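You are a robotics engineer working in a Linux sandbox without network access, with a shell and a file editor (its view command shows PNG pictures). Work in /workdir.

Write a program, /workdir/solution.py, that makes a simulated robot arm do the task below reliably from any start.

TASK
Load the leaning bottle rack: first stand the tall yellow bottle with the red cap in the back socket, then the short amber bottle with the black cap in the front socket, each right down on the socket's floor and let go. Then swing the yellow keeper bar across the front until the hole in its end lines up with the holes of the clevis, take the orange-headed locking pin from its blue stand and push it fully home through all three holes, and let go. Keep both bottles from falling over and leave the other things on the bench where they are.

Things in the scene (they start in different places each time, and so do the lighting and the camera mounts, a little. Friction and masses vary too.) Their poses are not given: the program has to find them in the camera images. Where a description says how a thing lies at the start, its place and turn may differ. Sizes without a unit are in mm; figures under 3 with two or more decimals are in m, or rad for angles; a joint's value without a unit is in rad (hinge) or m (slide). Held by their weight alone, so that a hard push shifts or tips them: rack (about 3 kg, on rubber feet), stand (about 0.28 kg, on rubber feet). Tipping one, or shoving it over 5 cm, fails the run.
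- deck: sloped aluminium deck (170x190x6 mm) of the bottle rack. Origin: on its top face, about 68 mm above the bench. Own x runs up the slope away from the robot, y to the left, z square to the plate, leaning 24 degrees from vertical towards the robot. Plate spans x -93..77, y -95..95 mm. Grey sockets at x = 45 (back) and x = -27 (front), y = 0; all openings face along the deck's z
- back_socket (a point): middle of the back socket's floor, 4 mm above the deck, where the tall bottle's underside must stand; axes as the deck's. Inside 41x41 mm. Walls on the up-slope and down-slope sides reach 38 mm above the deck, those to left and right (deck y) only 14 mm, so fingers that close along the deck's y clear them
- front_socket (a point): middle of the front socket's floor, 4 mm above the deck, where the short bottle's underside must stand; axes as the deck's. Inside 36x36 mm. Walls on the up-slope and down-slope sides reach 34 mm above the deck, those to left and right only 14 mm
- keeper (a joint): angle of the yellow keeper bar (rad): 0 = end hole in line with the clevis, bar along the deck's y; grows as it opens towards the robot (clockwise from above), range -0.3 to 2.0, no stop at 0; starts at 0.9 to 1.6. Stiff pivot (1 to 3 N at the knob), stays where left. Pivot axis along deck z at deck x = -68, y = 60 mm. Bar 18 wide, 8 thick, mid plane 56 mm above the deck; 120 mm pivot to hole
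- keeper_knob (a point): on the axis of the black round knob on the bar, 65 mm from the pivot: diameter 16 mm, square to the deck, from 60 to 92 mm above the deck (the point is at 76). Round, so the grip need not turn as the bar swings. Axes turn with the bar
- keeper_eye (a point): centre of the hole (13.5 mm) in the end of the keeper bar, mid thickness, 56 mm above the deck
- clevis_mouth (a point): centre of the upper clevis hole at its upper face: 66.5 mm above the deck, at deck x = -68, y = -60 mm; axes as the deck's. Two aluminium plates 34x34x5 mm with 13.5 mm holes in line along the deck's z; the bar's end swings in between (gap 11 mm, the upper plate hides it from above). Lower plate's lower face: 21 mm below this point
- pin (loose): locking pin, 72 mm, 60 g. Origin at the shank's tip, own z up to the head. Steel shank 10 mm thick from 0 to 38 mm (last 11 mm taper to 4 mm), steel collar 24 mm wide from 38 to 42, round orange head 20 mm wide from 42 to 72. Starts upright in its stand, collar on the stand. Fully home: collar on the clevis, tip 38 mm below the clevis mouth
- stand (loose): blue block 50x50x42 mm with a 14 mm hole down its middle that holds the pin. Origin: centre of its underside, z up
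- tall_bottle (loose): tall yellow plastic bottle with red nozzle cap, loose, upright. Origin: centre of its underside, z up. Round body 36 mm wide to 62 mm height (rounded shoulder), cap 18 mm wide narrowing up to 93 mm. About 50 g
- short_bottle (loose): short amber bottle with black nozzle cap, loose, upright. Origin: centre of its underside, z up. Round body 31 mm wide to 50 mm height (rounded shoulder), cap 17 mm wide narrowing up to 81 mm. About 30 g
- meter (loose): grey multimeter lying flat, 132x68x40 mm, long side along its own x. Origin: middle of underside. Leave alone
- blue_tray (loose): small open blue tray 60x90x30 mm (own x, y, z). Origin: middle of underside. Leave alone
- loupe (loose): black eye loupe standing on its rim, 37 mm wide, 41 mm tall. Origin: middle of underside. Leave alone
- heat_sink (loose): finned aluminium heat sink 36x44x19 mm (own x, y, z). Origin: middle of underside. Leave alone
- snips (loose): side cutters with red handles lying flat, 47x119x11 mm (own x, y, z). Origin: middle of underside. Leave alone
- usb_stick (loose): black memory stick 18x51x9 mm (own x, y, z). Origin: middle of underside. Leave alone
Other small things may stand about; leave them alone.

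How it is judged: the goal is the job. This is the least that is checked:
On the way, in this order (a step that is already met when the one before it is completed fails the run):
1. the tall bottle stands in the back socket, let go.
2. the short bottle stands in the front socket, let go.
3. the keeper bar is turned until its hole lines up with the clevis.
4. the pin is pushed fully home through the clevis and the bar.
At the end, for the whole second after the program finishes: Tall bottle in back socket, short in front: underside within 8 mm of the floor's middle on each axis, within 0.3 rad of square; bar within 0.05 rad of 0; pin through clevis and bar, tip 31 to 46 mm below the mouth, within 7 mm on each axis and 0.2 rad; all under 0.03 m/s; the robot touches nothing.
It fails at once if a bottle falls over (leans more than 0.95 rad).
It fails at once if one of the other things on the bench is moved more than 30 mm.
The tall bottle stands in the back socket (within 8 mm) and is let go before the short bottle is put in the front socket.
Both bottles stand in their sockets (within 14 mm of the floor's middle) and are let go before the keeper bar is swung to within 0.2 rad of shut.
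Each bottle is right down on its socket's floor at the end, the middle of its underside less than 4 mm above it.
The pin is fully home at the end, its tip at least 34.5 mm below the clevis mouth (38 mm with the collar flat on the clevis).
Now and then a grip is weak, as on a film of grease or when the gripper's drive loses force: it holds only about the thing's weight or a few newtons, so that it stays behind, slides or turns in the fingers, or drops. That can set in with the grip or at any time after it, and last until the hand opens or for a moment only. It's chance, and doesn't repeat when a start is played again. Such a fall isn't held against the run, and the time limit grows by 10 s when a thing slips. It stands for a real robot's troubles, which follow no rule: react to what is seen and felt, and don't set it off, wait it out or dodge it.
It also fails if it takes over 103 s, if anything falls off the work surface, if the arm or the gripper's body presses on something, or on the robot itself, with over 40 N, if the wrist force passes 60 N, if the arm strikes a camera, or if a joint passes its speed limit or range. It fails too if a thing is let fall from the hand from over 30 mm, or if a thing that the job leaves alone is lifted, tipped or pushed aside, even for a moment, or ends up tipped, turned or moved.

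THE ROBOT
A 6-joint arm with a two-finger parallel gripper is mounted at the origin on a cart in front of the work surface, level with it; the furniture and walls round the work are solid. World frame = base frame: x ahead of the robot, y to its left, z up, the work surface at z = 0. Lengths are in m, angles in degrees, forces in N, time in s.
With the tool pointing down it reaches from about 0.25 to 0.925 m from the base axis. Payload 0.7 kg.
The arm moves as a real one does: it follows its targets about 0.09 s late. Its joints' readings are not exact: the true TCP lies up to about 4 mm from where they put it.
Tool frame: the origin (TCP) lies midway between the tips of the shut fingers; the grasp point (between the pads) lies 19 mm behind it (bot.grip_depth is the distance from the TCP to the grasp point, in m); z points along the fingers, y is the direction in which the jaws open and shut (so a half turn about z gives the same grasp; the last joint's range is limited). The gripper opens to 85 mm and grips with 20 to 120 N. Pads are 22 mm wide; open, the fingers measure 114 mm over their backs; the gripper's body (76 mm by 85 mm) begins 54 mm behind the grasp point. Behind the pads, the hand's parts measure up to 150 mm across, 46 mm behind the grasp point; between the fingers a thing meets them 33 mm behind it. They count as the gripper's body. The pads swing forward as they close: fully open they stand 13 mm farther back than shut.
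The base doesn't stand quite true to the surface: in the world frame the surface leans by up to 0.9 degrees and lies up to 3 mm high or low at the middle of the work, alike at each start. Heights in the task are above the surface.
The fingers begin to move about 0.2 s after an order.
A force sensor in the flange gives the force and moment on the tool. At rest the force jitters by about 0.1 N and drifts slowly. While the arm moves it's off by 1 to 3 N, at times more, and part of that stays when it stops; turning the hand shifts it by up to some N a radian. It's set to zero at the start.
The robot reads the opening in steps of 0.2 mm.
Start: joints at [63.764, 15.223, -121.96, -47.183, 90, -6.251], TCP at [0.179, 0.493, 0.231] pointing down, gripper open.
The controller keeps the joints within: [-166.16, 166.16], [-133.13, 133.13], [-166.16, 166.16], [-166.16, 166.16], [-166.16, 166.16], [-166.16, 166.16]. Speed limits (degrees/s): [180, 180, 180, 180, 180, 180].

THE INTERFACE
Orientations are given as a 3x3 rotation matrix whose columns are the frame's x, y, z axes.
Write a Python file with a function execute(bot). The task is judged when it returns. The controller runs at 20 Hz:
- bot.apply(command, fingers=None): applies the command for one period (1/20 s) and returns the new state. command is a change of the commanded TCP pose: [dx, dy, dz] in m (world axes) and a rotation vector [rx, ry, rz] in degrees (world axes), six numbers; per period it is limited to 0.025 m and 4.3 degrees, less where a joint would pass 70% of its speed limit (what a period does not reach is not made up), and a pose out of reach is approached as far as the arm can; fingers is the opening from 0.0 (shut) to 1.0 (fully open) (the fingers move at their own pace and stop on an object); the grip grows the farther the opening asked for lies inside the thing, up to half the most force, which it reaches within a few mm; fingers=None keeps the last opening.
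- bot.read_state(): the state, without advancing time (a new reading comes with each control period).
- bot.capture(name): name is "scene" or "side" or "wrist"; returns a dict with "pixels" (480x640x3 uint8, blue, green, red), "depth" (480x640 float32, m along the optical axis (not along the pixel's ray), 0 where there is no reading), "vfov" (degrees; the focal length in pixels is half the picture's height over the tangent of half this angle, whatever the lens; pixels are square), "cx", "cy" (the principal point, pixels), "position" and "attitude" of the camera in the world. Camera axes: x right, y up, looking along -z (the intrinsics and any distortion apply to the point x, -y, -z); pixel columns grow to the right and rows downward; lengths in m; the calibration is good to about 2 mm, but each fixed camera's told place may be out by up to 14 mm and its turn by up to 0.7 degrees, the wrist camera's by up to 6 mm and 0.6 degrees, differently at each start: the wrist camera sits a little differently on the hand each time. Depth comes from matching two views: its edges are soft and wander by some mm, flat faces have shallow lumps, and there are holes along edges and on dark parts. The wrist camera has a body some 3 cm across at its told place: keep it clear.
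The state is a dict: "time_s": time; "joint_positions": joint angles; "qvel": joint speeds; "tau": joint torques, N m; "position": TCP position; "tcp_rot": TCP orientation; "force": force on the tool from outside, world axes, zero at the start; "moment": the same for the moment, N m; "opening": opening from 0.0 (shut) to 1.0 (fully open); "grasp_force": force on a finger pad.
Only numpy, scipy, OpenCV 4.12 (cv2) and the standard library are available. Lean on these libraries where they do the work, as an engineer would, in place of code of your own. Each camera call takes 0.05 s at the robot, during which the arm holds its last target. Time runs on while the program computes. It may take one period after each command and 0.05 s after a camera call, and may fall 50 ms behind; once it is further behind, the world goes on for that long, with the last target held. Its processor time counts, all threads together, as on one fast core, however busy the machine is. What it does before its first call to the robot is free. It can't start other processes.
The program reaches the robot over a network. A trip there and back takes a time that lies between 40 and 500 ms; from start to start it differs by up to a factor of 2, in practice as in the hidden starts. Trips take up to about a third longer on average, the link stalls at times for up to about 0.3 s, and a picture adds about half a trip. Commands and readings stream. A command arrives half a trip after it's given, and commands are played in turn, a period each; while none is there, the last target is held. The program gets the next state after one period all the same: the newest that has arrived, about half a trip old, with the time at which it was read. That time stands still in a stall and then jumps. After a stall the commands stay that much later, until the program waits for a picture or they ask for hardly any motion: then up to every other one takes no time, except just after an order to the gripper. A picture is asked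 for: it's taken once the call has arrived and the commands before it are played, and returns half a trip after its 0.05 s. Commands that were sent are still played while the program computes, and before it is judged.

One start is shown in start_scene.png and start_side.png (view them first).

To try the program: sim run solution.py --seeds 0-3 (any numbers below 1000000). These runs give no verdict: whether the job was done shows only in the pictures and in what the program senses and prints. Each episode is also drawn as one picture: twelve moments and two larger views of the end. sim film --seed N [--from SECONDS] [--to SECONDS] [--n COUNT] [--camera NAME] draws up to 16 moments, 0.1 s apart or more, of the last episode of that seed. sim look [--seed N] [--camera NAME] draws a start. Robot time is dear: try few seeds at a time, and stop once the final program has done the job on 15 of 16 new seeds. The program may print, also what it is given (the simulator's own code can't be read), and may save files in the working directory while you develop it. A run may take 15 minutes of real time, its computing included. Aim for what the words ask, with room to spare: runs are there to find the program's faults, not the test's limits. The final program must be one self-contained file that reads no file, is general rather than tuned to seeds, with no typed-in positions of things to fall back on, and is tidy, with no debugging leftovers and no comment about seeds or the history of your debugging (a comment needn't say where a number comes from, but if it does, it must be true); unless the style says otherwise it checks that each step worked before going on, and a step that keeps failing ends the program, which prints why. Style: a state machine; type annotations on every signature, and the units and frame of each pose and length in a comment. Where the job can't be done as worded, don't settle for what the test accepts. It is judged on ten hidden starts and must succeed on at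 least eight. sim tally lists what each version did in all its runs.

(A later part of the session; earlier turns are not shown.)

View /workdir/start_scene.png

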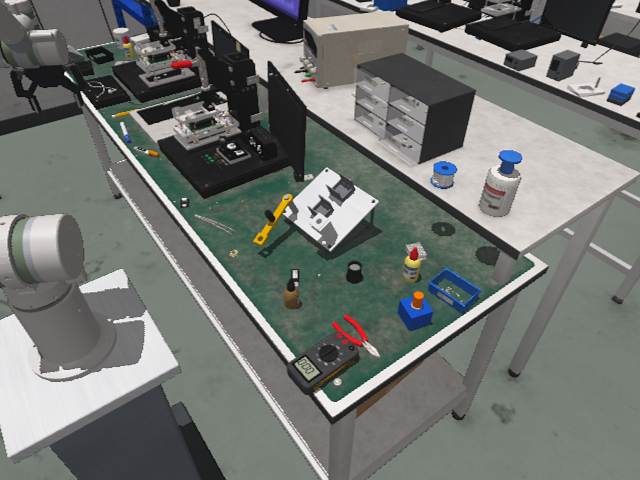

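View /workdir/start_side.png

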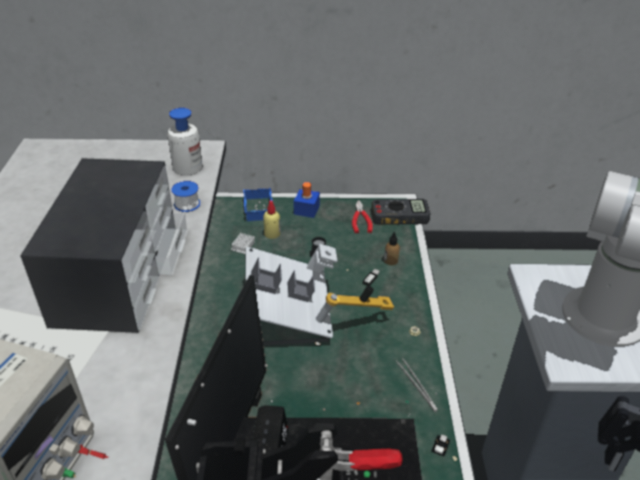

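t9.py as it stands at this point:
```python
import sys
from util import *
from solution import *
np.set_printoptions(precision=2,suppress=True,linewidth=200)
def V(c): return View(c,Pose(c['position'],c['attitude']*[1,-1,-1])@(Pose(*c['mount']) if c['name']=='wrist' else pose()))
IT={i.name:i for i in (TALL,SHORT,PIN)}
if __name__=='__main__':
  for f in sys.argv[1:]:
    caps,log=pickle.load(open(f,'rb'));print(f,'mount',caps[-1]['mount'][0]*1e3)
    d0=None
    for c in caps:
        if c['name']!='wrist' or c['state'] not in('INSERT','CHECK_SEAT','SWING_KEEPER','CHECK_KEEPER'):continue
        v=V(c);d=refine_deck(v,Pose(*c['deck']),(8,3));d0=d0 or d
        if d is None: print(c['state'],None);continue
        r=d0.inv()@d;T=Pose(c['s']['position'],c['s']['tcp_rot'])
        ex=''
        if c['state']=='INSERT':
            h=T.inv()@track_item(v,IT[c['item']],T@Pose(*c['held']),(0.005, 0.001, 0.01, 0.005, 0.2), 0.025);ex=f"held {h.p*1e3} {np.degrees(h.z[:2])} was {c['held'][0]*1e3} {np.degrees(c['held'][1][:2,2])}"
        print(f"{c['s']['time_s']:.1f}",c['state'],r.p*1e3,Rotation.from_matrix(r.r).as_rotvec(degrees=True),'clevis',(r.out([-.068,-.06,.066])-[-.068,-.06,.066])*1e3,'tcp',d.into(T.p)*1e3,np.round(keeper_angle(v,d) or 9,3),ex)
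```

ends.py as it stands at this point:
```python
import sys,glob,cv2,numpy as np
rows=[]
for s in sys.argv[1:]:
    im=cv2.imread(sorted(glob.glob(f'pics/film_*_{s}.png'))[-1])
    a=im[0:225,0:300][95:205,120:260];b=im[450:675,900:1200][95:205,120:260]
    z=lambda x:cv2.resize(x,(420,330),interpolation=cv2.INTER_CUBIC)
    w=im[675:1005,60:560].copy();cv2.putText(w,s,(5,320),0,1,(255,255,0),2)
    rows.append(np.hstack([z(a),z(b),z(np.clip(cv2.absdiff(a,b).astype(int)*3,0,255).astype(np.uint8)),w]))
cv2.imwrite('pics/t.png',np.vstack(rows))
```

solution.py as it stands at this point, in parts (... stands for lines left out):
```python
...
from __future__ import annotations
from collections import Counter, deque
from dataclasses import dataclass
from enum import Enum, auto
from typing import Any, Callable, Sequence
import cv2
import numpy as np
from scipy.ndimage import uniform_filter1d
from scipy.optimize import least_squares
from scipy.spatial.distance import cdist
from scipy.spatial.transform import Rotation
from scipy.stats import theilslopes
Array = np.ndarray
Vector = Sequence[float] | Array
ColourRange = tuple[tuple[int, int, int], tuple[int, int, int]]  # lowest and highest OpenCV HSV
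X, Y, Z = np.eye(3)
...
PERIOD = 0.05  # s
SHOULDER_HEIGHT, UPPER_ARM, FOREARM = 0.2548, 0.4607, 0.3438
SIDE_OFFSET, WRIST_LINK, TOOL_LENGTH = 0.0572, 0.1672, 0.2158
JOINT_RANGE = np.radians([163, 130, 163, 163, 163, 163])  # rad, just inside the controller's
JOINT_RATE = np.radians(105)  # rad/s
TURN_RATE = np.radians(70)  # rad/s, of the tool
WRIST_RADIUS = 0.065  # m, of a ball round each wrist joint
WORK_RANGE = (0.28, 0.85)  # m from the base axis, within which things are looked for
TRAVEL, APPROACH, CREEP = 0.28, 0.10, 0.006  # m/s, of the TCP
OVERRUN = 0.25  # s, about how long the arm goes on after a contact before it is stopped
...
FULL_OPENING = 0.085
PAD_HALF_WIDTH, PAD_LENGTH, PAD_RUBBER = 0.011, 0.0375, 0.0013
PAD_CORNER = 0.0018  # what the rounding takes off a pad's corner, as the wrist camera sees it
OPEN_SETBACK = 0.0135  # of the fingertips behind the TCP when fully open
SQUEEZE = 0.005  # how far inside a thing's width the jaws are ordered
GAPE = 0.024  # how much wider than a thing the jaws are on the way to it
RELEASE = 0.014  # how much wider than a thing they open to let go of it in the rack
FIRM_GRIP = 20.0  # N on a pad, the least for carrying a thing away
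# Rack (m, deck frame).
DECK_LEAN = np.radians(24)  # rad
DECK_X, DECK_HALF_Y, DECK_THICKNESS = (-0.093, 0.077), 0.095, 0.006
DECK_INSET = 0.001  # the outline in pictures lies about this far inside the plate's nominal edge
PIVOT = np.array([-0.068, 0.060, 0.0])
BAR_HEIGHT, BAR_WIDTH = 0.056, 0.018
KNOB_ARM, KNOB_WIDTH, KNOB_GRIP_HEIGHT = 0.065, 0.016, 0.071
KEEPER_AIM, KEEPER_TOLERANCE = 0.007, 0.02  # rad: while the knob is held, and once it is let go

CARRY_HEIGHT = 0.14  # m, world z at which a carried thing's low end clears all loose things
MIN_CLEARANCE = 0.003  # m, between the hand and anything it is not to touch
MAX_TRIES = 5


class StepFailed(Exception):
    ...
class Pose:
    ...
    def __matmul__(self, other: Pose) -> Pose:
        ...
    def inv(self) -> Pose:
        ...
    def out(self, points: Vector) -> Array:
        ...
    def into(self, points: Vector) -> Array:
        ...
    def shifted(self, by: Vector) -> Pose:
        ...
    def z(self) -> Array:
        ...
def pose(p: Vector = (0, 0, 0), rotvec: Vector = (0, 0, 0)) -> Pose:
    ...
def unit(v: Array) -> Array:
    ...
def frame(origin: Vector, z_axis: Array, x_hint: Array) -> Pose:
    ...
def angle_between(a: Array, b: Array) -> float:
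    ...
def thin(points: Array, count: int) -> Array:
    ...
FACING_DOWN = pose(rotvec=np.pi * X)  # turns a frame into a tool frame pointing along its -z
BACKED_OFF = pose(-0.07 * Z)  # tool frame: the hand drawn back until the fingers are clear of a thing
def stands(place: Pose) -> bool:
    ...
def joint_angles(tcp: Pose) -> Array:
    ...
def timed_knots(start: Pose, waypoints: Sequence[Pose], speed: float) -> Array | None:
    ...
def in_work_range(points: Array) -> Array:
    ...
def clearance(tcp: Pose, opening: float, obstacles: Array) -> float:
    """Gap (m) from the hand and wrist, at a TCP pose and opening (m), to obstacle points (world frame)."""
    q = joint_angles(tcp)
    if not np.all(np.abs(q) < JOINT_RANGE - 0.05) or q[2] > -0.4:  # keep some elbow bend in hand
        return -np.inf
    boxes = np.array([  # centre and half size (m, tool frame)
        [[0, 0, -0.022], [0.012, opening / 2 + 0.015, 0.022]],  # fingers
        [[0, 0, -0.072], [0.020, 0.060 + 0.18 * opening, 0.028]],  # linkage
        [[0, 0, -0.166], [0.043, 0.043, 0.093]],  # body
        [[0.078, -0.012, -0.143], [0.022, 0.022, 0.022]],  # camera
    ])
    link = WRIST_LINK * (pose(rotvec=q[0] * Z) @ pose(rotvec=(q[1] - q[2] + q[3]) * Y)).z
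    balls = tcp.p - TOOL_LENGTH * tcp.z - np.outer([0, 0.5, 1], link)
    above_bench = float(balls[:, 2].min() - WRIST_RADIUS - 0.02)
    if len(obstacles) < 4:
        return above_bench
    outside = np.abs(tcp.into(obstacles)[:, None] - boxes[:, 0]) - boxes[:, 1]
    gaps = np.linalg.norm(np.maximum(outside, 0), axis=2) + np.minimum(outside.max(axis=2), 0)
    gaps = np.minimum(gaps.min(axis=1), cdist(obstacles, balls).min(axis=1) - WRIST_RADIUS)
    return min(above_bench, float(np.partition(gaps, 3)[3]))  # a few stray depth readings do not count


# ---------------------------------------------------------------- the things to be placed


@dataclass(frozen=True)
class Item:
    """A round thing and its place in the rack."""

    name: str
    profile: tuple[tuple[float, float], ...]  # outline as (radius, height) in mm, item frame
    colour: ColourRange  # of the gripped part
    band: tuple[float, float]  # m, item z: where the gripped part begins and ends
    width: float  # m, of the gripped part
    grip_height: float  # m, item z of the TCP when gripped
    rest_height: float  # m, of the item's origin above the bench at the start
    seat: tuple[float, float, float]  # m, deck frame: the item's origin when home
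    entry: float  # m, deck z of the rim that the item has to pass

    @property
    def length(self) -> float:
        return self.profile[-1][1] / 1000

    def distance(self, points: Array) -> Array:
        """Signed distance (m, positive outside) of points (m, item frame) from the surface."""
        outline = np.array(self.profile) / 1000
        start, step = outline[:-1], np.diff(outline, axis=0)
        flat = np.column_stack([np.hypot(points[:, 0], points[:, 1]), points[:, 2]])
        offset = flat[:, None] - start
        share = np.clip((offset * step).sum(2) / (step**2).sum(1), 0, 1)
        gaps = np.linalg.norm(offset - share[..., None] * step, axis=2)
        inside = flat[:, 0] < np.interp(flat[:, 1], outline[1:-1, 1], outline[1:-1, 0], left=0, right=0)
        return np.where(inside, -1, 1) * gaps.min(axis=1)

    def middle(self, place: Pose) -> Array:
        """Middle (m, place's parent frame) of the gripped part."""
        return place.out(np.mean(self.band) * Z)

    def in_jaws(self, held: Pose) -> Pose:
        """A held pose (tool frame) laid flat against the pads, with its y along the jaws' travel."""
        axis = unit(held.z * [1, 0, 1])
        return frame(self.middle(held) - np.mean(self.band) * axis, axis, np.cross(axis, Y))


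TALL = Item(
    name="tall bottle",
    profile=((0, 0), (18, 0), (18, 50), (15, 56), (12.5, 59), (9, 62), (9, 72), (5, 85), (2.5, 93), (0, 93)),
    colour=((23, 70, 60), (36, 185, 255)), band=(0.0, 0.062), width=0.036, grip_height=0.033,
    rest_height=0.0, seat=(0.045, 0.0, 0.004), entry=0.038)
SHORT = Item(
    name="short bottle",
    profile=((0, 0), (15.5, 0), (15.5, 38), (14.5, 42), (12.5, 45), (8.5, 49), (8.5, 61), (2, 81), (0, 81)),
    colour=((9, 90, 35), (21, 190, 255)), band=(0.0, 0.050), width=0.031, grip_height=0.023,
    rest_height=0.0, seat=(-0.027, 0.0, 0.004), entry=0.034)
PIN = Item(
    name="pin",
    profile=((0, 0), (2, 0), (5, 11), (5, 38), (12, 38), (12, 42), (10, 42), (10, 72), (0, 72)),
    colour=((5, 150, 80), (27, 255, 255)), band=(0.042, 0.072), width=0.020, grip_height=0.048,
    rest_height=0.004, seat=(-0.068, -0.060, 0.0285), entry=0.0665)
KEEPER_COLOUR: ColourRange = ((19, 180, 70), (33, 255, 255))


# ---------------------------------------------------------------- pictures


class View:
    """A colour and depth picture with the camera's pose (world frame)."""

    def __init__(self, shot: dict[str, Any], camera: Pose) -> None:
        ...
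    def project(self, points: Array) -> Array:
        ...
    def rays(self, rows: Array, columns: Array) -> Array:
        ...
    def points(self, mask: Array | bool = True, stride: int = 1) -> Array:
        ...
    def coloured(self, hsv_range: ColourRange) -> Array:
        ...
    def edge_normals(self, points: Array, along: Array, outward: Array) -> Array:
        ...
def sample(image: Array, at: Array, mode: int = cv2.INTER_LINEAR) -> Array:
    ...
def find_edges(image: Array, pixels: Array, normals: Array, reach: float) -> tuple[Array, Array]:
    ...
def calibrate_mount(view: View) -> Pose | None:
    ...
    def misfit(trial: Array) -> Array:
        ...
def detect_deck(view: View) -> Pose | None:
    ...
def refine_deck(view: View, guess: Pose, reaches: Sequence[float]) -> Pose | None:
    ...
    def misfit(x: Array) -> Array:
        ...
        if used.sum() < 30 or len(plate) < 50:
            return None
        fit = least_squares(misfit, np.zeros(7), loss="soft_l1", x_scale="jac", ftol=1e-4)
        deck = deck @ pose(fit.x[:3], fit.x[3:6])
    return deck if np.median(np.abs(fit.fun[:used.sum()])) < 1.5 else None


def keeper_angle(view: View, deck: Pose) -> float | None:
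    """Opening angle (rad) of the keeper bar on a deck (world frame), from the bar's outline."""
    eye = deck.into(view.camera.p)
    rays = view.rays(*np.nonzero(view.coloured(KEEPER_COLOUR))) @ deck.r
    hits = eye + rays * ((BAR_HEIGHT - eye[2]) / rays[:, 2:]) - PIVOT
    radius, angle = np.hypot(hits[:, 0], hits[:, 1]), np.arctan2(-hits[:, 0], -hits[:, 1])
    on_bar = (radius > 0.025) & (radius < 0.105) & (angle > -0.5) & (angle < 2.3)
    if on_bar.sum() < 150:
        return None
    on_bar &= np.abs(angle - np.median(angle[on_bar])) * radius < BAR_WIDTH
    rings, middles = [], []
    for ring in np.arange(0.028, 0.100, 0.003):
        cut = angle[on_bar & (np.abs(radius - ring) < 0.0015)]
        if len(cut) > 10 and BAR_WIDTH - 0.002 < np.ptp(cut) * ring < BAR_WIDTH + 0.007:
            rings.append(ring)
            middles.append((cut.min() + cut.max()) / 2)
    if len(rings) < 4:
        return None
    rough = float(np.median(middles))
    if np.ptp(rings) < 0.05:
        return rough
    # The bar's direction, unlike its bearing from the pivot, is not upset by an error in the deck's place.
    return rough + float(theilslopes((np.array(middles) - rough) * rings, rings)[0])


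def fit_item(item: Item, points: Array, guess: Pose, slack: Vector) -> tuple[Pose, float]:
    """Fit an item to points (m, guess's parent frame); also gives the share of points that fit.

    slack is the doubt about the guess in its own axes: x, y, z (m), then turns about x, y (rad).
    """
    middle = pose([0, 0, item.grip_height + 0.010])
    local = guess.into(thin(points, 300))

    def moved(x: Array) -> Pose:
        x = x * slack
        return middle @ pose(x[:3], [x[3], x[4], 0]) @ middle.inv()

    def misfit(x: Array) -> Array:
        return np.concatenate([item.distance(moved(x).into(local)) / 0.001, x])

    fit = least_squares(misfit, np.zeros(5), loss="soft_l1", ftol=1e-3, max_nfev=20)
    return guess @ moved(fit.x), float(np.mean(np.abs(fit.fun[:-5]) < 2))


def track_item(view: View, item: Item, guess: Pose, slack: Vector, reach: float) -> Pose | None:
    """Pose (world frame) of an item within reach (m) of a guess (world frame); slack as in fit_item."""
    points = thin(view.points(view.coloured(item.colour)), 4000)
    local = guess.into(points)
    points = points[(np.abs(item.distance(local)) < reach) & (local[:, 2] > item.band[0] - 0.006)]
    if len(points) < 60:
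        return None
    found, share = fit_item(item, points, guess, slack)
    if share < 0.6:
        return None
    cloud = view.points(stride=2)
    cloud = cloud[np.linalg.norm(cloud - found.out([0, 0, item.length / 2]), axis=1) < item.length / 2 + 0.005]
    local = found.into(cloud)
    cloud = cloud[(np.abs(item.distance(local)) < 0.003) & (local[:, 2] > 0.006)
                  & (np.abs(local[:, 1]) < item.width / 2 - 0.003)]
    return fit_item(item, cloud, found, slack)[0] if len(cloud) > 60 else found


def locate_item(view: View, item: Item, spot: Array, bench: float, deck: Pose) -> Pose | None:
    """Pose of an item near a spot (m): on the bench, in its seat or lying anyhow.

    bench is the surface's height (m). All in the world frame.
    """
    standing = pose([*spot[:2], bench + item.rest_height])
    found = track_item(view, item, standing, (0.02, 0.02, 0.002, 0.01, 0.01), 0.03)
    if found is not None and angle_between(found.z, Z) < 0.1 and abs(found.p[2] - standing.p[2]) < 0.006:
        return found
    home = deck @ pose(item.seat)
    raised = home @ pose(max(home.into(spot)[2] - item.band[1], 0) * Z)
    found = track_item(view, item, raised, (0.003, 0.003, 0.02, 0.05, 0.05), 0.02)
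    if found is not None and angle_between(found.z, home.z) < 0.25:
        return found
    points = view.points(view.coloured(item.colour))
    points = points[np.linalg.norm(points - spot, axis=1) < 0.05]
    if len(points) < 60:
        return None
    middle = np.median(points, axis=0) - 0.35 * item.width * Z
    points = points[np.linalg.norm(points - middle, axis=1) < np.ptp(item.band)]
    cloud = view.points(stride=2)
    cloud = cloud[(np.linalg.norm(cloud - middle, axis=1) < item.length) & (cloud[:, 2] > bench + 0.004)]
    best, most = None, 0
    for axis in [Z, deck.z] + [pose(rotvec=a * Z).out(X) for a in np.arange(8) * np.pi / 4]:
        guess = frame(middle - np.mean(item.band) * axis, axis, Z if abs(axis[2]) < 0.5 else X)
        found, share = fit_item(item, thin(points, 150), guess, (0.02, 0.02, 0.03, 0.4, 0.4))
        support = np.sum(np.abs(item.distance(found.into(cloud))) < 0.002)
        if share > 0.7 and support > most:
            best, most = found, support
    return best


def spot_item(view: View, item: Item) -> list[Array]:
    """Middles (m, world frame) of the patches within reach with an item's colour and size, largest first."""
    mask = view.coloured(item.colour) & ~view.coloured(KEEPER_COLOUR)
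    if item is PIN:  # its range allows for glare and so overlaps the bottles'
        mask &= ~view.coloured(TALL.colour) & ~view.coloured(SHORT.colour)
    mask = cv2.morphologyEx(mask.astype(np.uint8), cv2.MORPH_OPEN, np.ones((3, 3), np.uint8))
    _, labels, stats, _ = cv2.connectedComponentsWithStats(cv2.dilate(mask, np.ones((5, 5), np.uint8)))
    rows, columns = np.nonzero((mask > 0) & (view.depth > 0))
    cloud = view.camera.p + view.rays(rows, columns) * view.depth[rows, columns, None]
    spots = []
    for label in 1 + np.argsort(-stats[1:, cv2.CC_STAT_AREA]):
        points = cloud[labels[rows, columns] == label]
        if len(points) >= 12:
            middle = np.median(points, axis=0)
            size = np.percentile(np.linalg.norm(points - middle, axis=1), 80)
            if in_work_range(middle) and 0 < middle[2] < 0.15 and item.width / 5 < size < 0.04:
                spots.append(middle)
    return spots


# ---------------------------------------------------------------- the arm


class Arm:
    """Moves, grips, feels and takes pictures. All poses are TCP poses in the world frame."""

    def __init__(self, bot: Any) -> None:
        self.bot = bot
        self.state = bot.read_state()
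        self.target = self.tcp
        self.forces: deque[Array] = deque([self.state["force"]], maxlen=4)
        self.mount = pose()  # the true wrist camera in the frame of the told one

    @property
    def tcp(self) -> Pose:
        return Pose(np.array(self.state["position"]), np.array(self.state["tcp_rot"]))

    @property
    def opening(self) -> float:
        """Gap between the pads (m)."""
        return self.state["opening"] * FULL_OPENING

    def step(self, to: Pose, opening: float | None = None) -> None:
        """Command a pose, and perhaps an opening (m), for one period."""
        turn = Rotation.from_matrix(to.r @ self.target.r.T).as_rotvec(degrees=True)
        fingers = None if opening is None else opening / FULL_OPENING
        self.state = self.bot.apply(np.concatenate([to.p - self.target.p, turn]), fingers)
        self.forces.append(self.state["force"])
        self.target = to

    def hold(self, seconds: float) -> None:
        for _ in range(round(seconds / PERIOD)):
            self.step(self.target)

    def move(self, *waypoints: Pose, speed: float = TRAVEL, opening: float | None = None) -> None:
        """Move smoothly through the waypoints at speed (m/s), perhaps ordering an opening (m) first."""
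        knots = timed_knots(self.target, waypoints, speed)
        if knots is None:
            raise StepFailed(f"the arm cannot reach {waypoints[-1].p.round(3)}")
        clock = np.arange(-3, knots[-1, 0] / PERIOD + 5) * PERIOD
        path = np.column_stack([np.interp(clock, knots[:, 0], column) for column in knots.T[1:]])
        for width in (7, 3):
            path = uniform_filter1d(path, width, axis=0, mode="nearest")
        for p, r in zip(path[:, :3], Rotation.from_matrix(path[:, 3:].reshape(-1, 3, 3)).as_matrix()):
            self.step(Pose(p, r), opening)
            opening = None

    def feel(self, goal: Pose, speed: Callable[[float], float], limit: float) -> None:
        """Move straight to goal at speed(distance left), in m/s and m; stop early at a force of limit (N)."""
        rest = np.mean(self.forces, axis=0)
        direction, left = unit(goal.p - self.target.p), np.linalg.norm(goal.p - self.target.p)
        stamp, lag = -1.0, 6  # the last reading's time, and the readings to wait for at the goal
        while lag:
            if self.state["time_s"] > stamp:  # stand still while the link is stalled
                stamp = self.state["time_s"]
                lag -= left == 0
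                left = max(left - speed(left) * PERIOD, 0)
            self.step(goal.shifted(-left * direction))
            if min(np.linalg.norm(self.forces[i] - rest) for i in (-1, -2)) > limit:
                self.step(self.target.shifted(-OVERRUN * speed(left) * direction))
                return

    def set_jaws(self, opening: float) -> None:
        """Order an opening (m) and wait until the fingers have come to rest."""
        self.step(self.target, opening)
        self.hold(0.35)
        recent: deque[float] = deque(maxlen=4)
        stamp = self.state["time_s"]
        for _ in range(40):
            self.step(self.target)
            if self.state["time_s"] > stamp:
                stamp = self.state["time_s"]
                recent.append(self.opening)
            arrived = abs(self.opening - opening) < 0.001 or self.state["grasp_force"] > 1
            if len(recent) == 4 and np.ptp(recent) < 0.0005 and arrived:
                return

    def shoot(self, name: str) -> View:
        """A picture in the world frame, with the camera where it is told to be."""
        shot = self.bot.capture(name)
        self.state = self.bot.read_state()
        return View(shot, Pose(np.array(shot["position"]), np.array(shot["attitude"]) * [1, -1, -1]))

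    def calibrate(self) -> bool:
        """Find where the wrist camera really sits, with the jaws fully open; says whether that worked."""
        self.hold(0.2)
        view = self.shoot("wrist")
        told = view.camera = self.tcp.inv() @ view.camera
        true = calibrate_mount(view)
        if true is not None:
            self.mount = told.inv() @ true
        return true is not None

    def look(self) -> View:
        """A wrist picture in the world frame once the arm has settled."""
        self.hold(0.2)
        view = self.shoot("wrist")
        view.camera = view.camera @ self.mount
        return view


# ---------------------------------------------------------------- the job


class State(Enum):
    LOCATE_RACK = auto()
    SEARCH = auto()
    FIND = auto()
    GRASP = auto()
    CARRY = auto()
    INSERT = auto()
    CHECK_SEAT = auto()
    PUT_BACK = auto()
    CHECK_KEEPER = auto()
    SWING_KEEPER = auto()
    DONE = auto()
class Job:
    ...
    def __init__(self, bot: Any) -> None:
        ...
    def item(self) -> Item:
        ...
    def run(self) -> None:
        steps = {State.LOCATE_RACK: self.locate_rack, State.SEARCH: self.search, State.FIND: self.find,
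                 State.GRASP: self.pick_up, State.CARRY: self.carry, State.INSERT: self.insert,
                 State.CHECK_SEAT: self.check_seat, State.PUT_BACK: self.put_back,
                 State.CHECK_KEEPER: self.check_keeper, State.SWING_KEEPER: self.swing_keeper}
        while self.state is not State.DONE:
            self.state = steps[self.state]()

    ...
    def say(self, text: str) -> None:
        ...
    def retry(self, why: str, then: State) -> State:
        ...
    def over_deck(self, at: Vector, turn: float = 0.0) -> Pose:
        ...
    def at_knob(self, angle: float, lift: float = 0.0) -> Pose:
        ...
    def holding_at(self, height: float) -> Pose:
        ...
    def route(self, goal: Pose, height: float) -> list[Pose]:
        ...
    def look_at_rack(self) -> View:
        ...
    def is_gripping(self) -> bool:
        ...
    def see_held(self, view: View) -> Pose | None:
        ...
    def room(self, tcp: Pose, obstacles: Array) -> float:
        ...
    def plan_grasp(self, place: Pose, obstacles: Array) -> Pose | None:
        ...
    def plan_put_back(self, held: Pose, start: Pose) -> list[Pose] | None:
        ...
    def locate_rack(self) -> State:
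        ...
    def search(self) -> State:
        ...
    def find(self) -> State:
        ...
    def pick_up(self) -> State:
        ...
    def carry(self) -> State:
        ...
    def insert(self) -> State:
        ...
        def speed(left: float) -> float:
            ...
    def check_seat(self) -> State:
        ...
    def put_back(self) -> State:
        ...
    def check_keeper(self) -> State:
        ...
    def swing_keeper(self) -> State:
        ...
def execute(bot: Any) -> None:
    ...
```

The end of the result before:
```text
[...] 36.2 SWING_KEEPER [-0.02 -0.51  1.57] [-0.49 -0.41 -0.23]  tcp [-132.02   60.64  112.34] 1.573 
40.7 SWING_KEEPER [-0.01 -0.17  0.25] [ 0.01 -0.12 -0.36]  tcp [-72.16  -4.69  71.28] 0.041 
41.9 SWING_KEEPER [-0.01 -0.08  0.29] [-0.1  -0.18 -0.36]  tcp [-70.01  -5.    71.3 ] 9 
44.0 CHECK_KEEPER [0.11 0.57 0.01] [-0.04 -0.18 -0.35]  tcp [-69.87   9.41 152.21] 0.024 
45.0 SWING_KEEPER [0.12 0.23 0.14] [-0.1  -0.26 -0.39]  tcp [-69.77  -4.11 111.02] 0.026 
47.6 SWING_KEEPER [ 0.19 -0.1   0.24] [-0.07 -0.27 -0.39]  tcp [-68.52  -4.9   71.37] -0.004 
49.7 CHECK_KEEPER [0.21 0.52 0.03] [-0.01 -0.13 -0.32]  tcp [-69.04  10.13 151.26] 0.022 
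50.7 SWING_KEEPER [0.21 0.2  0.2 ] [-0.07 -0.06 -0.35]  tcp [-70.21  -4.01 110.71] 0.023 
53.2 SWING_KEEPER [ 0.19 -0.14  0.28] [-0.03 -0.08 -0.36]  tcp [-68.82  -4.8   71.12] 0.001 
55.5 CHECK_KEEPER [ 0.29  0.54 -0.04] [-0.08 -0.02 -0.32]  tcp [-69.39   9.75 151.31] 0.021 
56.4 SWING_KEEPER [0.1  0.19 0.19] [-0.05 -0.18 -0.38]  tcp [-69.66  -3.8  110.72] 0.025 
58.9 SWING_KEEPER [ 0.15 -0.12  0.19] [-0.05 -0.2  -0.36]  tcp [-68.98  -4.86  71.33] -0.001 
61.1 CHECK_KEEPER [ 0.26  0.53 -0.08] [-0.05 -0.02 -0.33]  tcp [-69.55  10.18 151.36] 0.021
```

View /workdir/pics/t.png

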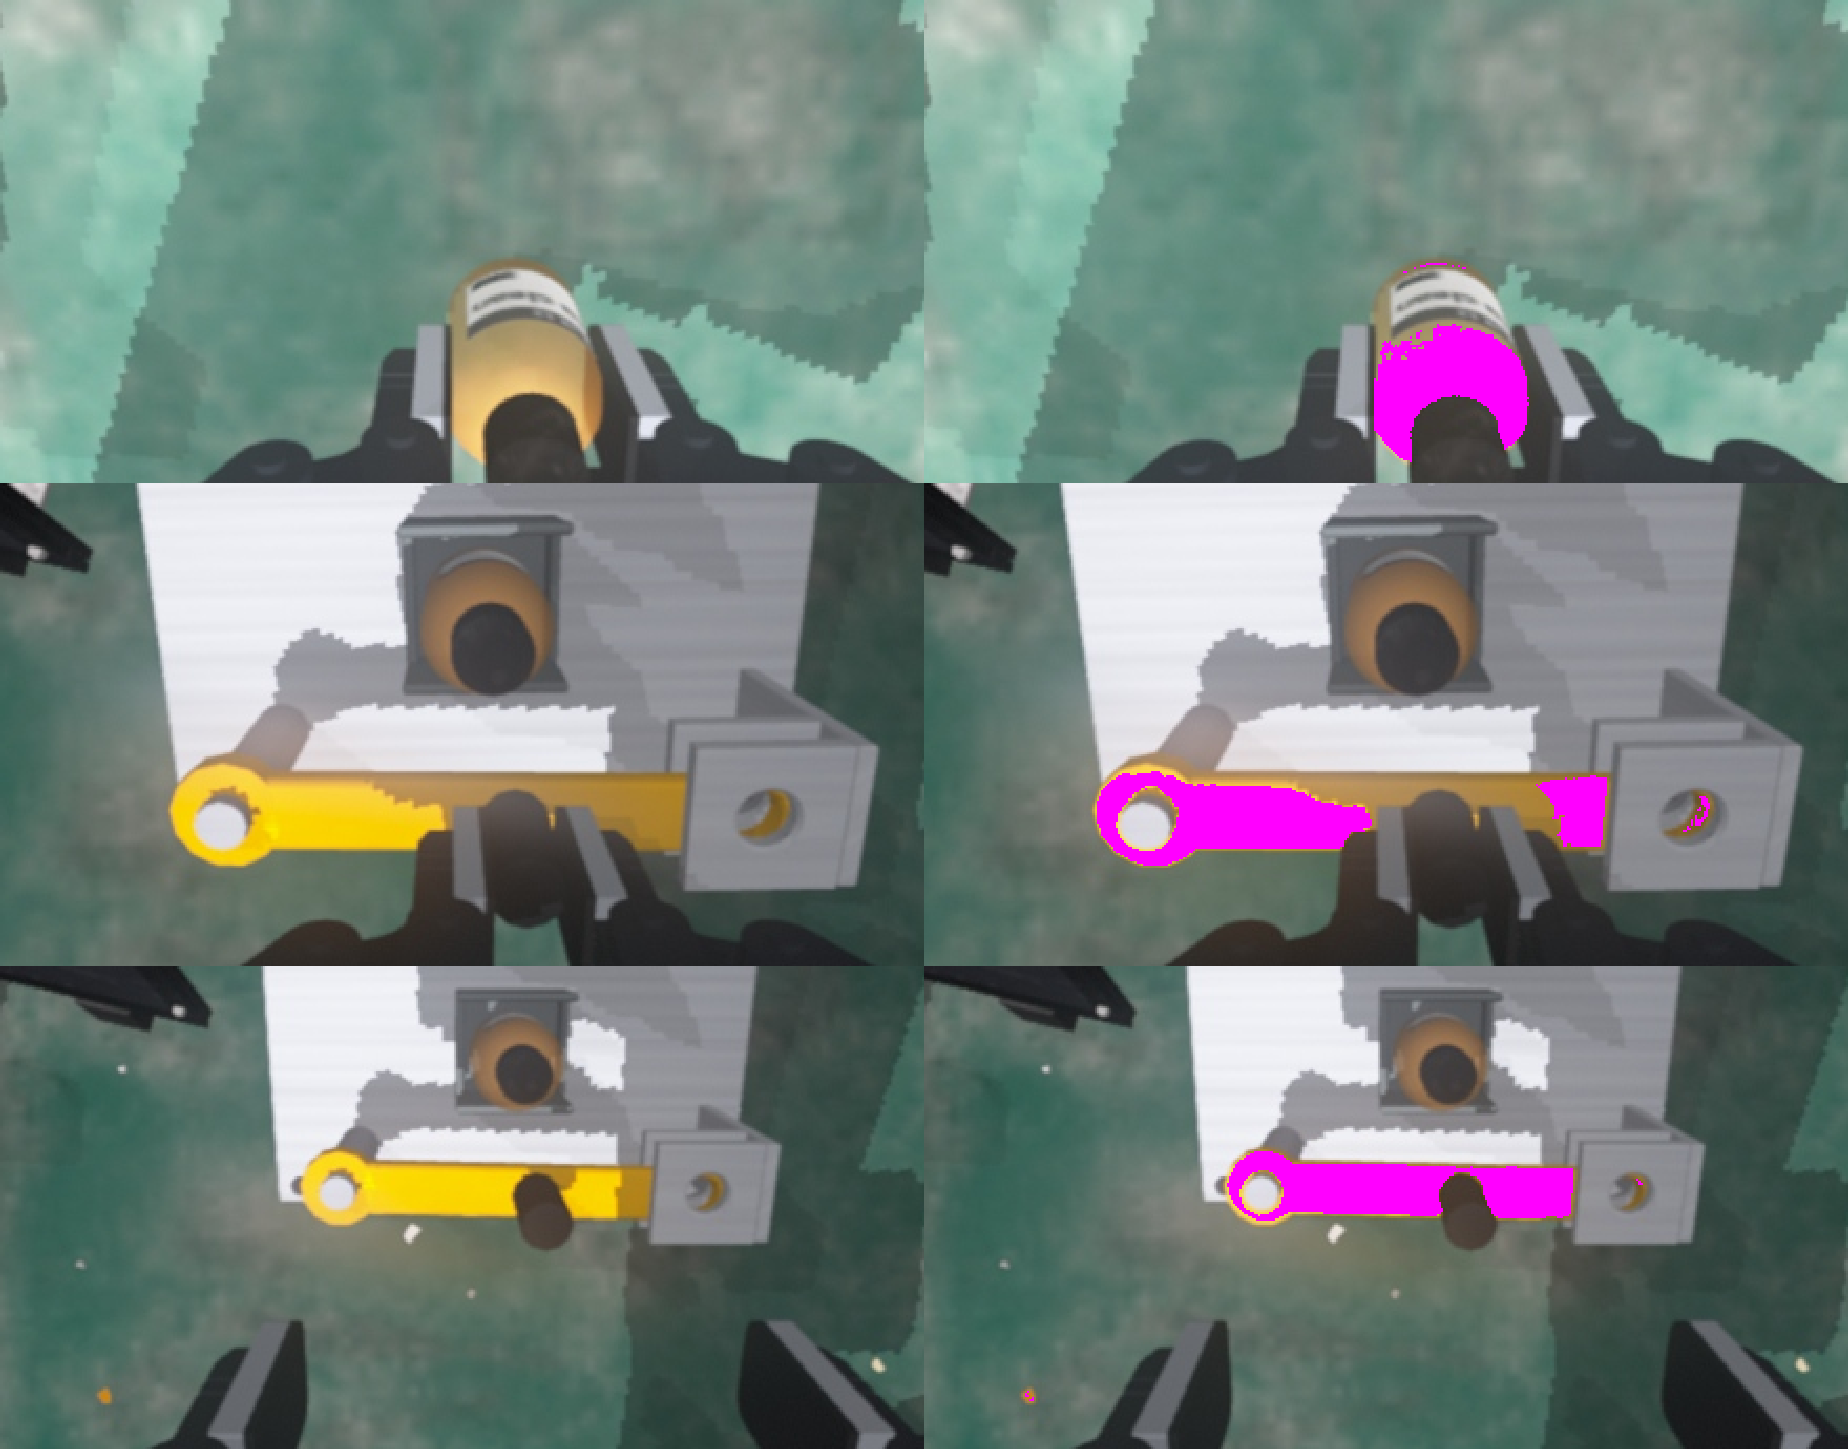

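```bash
cd /workdir; cp solution.py v1.py; python3 - <<'E'
s=open('solution.py').read()
def rep(a,b):
    global s
    assert a in s,a
    s=s.replace(a,b)
def between(a,b,new):
    global s
    i=s.index(a);j=s.index(b,i)
    s=s[:i]+new+s[j:]
between("def keeper_angle","def fit_item",'''def keeper_angle(view: View, deck: Pose) -> float | None:
    """Opening angle (rad) of the keeper bar on a deck (world frame), from the bar's two long edges."""

    def on_bar_plane(bar: Pose, rows: Array, columns: Array) -> Array:
        """Where pixels' lines of sight meet the xy plane of bar (world frame): m, in that frame."""
        eye, rays = bar.into(view.camera.p), view.rays(rows, columns) @ bar.r
        return eye - rays * eye[2] / rays[:, 2:]

    shut = deck @ pose(PIVOT + BAR_HEIGHT * Z)  # the bar lies along this frame's -y
    hits = on_bar_plane(shut, *np.nonzero(view.coloured(HAZY_YELLOW)))
    radius, bearing = np.hypot(hits[:, 0], hits[:, 1]), np.arctan2(-hits[:, 0], -hits[:, 1])
    bearing = bearing[(radius > 0.025) & (radius < 0.105) & (bearing > -0.3) & (bearing < 2.1)]
    if len(bearing) < 150:
        return None
    rough = float(np.median(bearing))
    bar = shut @ pose(rotvec=-rough * Z)
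    blue, _, red = cv2.split(view.pixels.astype(np.float32))
    yellowness = (red - blue) / (red + blue + 20)  # nearly the same in light and shade
    stations = np.arange(0.020, 0.098, 0.002)  # m from the pivot
    sides, clear = [], True
    for side in (-1, 1):
        points = bar.out(side * BAR_WIDTH / 2 * X - np.outer(stations, Y))
        normals = view.edge_normals(points, bar.r[:, 1], side * bar.r[:, 0])
        found, strength = find_edges(yellowness, view.project(points), normals, 9)
        sides.append(on_bar_plane(bar, found[:, 1], found[:, 0])[:, 0])
        clear = clear & (strength > 0.12)
    width = sides[1] - sides[0]
    clear &= (width > BAR_WIDTH - 0.001) & (width < BAR_WIDTH + 0.007)
    if clear.sum() >= 6:
        clear &= np.abs(width - np.median(width[clear])) < 0.0012  # not cut short by the knob or a finger
    if clear.sum() < 6:
        return None
    stations, offsets = stations[clear], -(sides[0] + sides[1])[clear] / 2
    if np.ptp(stations) < 0.05:
        return rough + float(np.median(offsets / stations))
    # The bar's direction, unlike its bearing from the pivot, is not upset by an error in the deck's place.
    return rough + float(theilslopes(offsets, stations)[0])


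''')
rep("KEEPER_COLOUR: ColourRange = ((19, 180, 70), (33, 255, 255))\n","KEEPER_COLOUR: ColourRange = ((19, 180, 70), (33, 255, 255))\nHAZY_YELLOW: ColourRange = ((16, 90, 50), (35, 255, 255))  # the keeper, also through a smear on the lens\n")
between("    points = thin(view.points(view.coloured(item.colour)), 4000)","    local = found.into(cloud)",'''    cloud = view.points(stride=2)
    cloud = cloud[np.linalg.norm(cloud - guess.out(item.length / 2 * Z), axis=1) < item.length / 2 + reach]
    coloured = thin(view.points(view.coloured(item.colour)), 4000)
    coloured = coloured[guess.into(coloured)[:, 2] > item.band[0] - 0.006]
    local = guess.into(cloud)
    top_end = cloud[(local[:, 2] > item.band[1] - 0.015) & (local[:, 2] < item.length + 0.004)
                    & (np.abs(local[:, 1]) < item.width / 2 - 0.003 + slack[1])]
    for points in (coloured, top_end):  # shape alone has to do where haze or shade washes the colour out
        points = points[np.abs(item.distance(guess.into(points))) < reach]
        if len(points) >= 40:
            found, share = fit_item(item, points, guess, slack)
            if share > 0.6:
                break
    else:
        return None
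''')
rep("KEEPER_AIM, KEEPER_TOLERANCE = 0.007, 0.02 ","KEEPER_AIM, KEEPER_TOLERANCE = 0.007, 0.025 ")
open('solution.py','w').write(s)
E
cat > t19.py <<'E'
from t9 import *
import v1, dataclasses, solution as S
for f in sorted(glob.glob('data/r_*')+glob.glob('old/r_*')):
    caps,log=pickle.load(open(f,'rb'));o=''
    for c in caps:
        if c['name']=='wrist' and ('KEEPER' in c['state'] or c['item']=='pin' and c['state'] in('INSERT','CHECK_SEAT')):
            v=V(c);d=refine_deck(v,Pose(*c['deck']),(8,3)) or Pose(*c['deck']);a=keeper_angle(v,d);b=v1.keeper_angle(v,d)
            o+=f" {c['state'][0]}{'g' if c['s']['grasp_force']>0 and 'KEE' in c['state'] else ''}:{'None' if a is None else round(a*1e3)}/{'None' if b is None else round(b*1e3)}"
    print(f[-8:-4],o)
E
python3 t19.py
cat > t20.py <<'E'
from t9 import *
import v1, dataclasses, time, collections
R=collections.defaultdict(list);fp=[]
for f in sorted(glob.glob('data/r_*')):
    caps,log=pickle.load(open(f,'rb'))
    for c in caps:
        if c['name']!='wrist':continue
        it=IT[c['item']];blind=dataclasses.replace(it,colour=((0,0,255),(0,0,0)));v=V(c);T=Pose(c['s']['position'],c['s']['tcp_rot']);g=c['s']['grasp_force']>0;st=c['state'];D=Pose(*c['deck'])
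        if st in('GRASP','INSERT') and g: k,a='held',(T@Pose(*c['held']),(0.005, 0.001, 0.01, 0.005, 0.2), 0.025)
        elif st=='GRASP' and c['s']['opening']*.085>it.width+.02: k,a='close',(Pose(*c['place']),(0.005, 0.005, 0.002, 0.01, 0.01), 0.012)
        elif st=='CHECK_SEAT': k,a='seat',(D@pose(it.seat),(0.003, 0.003, 0.01, 0.05, 0.05), 0.02)
        elif st=='FIND' and spot_item(v,it): k,a='find',(pose([*(spot_item(v,it)[0][:2]+[-.012,.01]),.002+it.rest_height]),(0.02, 0.02, 0.002, 0.01, 0.01), 0.03)
        else: k=None
        if k:
            p0=v1.track_item(v,it,*a);p=track_item(v,it,*a);q=track_item(v,blind,*a)
            if p0 is None: R[k,it.name,'was none'].append((p is not None)*1.)
            else: R[k,it.name,'new'].append(np.linalg.norm(p.p-p0.p)*1e3 if p else np.nan);R[k,it.name,'blind'].append(np.linalg.norm(q.p-p0.p)*1e3 if q else np.nan)
        if st=='CHECK_SEAT' and it is TALL and c['s']['time_s']<20:
            fp+=[track_item(v,e,D@pose(e.seat),(0.003, 0.003, 0.01, 0.05, 0.05), 0.02) is not None for e in(SHORT,PIN)]
        if st=='CHECK_KEEPER': fp+=[track_item(v,PIN,D@pose(PIN.seat),(0.003, 0.003, 0.01, 0.05, 0.05), 0.02) is not None]
for k in sorted(R): x=np.array(R[k]);print(k,len(x),'none',np.isnan(x).sum(),'med %.2f max %.2f'%(np.nanmedian(x),np.nanmax(x)))
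print('false positives in empty seats',sum(fp),len(fp))
E
python3 t20.py
```

```text
9774  C:1480/1460 S:1469/1468 Sg:49/46 Sg:-10/-12 C:-9/-5 I:-5/-5 I:-6/-10 C:-6/-5
9777  C:1595/1594 S:1586/1589 Sg:41/35 Sg:-14/-16 C:-16/-15 I:-15/-16 I:-15/-13 C:-14/-14
9783  C:909/909 S:907/909 Sg:50/51 Sg:10/10 C:13/11 I:11/14 I:1/2 C:7/2
9833  C:1021/1024 S:1020/1025 Sg:50/55 Sg:1/5 C:4/1 I:7/1 I:7/-1 C:4/3
5175 
7305 
4199  C:1575/1573 S:1578/1579 Sg:52/53 Sg:3/4 C:5/7 I:11/9 I:-1/1 C:7/-1 I:9/11 I:4/3 I:1/-4 C:-4/-5
6039  C:1241/1240 S:1240/1243 Sg:39/34 Sg:-7/-12 C:2/-6 I:3/-3 I:0/-5 C:0/-2
7692  C:910/910 S:908/909 S:143/155 C:158/160 S:155/156 Sg:52/55 Sg:-7/-7 C:1/0 I:1/0 C:1/1 I:2/-1 I:-1/-2 C:6/1
2878  C:1576/1568 S:1573/1573 Sg:58/41 Sg:24/None C:26/24 S:24/26 Sg:18/-4 C:21/22 S:25/23 Sg:28/1 C:20/21 S:24/25 Sg:23/-1 C:26/21
3337  S:1293/1291 S:1292/1292 S:-13/-11 I:-8/-10 C:-2/-2
4501  S:1531/1529 S:1529/1529 S:-10/-10 I:-7/-5 C:-3/-2
4686  S:936/934 S:934/938 S:-7/-7 S:-8/-9 S:-24/-25 I:-20/-20 I:3/0 C:4/2
4694  S:966/963 S:966/967 S:-20/-21 S:-20/-18 S:-22/-25 S:-20/-19 S:-24/-23 S:-23/-23 S:-23/-21 I:-20/-22 C:-8/-6
5059  S:1595/1603 S:1586/1588 S:-8/-8
5464  S:1350/1346 S:1345/1345 S:-31/-33 S:-30/-30 S:-35/-34 S:-31/-33 S:-19/-21 I:-18/-19 C:-5/-9
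('close', 'pin', 'blind') 13 none 0 med 0.52 max 1.63
('close', 'pin', 'new') 13 none 0 med 0.00 max 0.00
('close', 'short bottle', 'blind') 14 none 0 med 0.20 max 0.82
('close', 'short bottle', 'new') 14 none 0 med 0.00 max 0.00
('close', 'tall bottle', 'blind') 12 none 0 med 0.19 max 0.42
('close', 'tall bottle', 'new') 12 none 0 med 0.00 max 0.00
('find', 'pin', 'blind') 10 none 1 med 0.40 max 1.04
('find', 'pin', 'new') 10 none 0 med 0.00 max 0.16
('find', 'pin', 'was none') 1 none 0 med 0.00 max 0.00
('find', 'short bottle', 'blind') 21 none 5 med 0.54 max 85.12
('find', 'short bottle', 'new') 21 none 0 med 0.00 max 0.00
('find', 'short bottle', 'was none') 2 none 0 med 0.50 max 1.00
('find', 'tall bottle', 'blind') 11 none 0 med 0.23 max 0.25
('find', 'tall bottle', 'new') 11 none 0 med 0.00 max 0.00
('find', 'tall bottle', 'was none') 1 none 0 med 0.00 max 0.00
('held', 'pin', 'blind') 30 none 1 med 0.23 max 83.90
('held', 'pin', 'new') 30 none 0 med 0.00 max 0.00
('held', 'short bottle', 'blind') 32 none 0 med 0.18 max 0.62
('held', 'short bottle', 'new') 32 none 0 med 0.00 max 0.00
('held', 'tall bottle', 'blind') 33 none 0 med 0.20 max 1.10
('held', 'tall bottle', 'new') 33 none 0 med 0.00 max 0.00
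('seat', 'pin', 'blind') 8 none 0 med 0.54 max 0.80
('seat', 'pin', 'new') 8 none 0 med 0.00 max 0.00
('seat', 'pin', 'was none') 1 none 0 med 0.00 max 0.00
('seat', 'short bottle', 'blind') 9 none 0 med 0.11 max 1.46
('seat', 'short bottle', 'new') 9 none 0 med 0.00 max 0.00
('seat', 'tall bottle', 'blind') 11 none 0 med 0.08 max 0.36
('seat', 'tall bottle', 'new') 11 none 0 med 0.00 max 0.00
false positives in empty seats 0 38
```

```bash
cd /workdir; python3 - <<'E'
s=open('solution.py').read()
a='''            if share > 0.6:
                break
'''
assert a in s
s=s.replace(a,'''            strayed = np.linalg.norm(item.middle(found) - item.middle(guess)) > reach + item.width / 2
            if share > 0.6 and not strayed and angle_between(found.z, guess.z) < 0.7:
                break
''')
open('solution.py','w').write(s)
E
python3 t20.py | grep -v "new.*none 0"; awk 'length>120{print FNR}' solution.py; md5sum solution.py; sim run solution.py --seeds 106,200-202 | grep -v drawn; python3 ends.py 106 200 201 202
```

View /workdir/pics/t.png

```text
('close', 'pin', 'blind') 13 none 0 med 0.52 max 1.63
('close', 'short bottle', 'blind') 14 none 0 med 0.20 max 0.82
('close', 'tall bottle', 'blind') 12 none 0 med 0.19 max 0.42
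('find', 'pin', 'blind') 10 none 1 med 0.40 max 1.04
('find', 'pin', 'was none') 1 none 0 med 0.00 max 0.00
('find', 'short bottle', 'blind') 21 none 8 med 0.50 max 2.12
('find', 'short bottle', 'new') 21 none 8 med 0.00 max 0.00
('find', 'short bottle', 'was none') 2 none 0 med 0.00 max 0.00
('find', 'tall bottle', 'blind') 11 none 0 med 0.23 max 0.25
('find', 'tall bottle', 'was none') 1 none 0 med 0.00 max 0.00
('held', 'pin', 'blind') 30 none 2 med 0.22 max 3.40
('held', 'short bottle', 'blind') 32 none 0 med 0.18 max 0.62
('held', 'tall bottle', 'blind') 33 none 0 med 0.20 max 1.10
('seat', 'pin', 'blind') 8 none 0 med 0.54 max 0.80
('seat', 'pin', 'was none') 1 none 0 med 0.00 max 0.00
('seat', 'short bottle', 'blind') 9 none 0 med 0.11 max 1.46
('seat', 'tall bottle', 'blind') 11 none 0 med 0.08 max 0.36
false positives in empty seats 0 38
6d69505554ccbd19230a10cf35fcef16  solution.py
seed 106: ran (59.76 s, 0.1 s of it while the program computed)
  peaks (forces smoothed over 0.04 s; joint_speed as a share of its limit): {'wrist_N': 19.53, 'joint_speed': 0.41}
  printed:
     19.1 s  the tall bottle is seated: [-2.6  2.9  0.7] mm from home, leaning 0.02 rad
     33.3 s  the short bottle is seated: [-1.7  1.7  0.4] mm from home, leaning 0.03 rad
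     34.3 s  the keeper stands at 1.578 rad
     44.3 s  the keeper is shut: -0.003 rad
     58.4 s  the pin is seated: [ 1.8  0.9 -0.4] mm from home, leaning 0.06 rad
     58.4 s  done
seed 200: ran (61.04 s, 0.12 s of it while the program computed)
  peaks (forces smoothed over 0.04 s; joint_speed as a share of its limit): {'wrist_N': 23.44, 'joint_speed': 0.47}
  printed:
     19.0 s  the tall bottle is seated: [-2.1  1.4  1. ] mm from home, leaning 0.04 rad
     33.9 s  the short bottle is seated: [-3.   1.   0.5] mm from home, leaning 0.02 rad
     35.0 s  the keeper stands at 1.560 rad
     45.1 s  the keeper is shut: -0.000 rad
     59.7 s  the pin is seated: [ 0.1 -0.  -0.6] mm from home, leaning 0.04 rad
     59.7 s  done
seed 201: ran (66.63 s, 0.15 s of it while the program computed)
  peaks (forces smoothed over 0.04 s; joint_speed as a share of its limit): {'wrist_N': 18.77, 'joint_speed': 0.4}
  printed:
     19.0 s  the tall bottle is seated: [-2.9  1.2  1.2] mm from home, leaning 0.01 rad
     32.8 s  the short bottle is seated: [-2.8 -0.9  1.2] mm from home, leaning 0.01 rad
     33.8 s  the keeper stands at 1.208 rad
     43.0 s  the keeper is shut: 0.001 rad
     51.5 s  the pin is not firmly in the hand
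     65.3 s  the pin is seated: [-0.5  1.9  0.1] mm from home, leaning 0.04 rad
     65.3 s  done
seed 202: ran (65.8 s, 0.17 s of it while the program computed)
  peaks (forces smoothed over 0.04 s; joint_speed as a share of its limit): {'wrist_N': 19.44, 'joint_speed': 0.4}
  printed:
     17.7 s  the tall bottle is seated: [-3.2 -0.2  0.7] mm from home, leaning 0.02 rad
     32.4 s  the short bottle is seated: [-2.6  1.2  0.8] mm from home, leaning 0.02 rad
     33.4 s  the keeper stands at 1.109 rad
     42.4 s  the keeper is shut: 0.003 rad
     50.4 s  the pin is not firmly in the hand
     64.5 s  the pin is seated: [ 0.3  1.1 -0.6] mm from home, leaning 0.04 rad
     64.5 s  done
4 run
```

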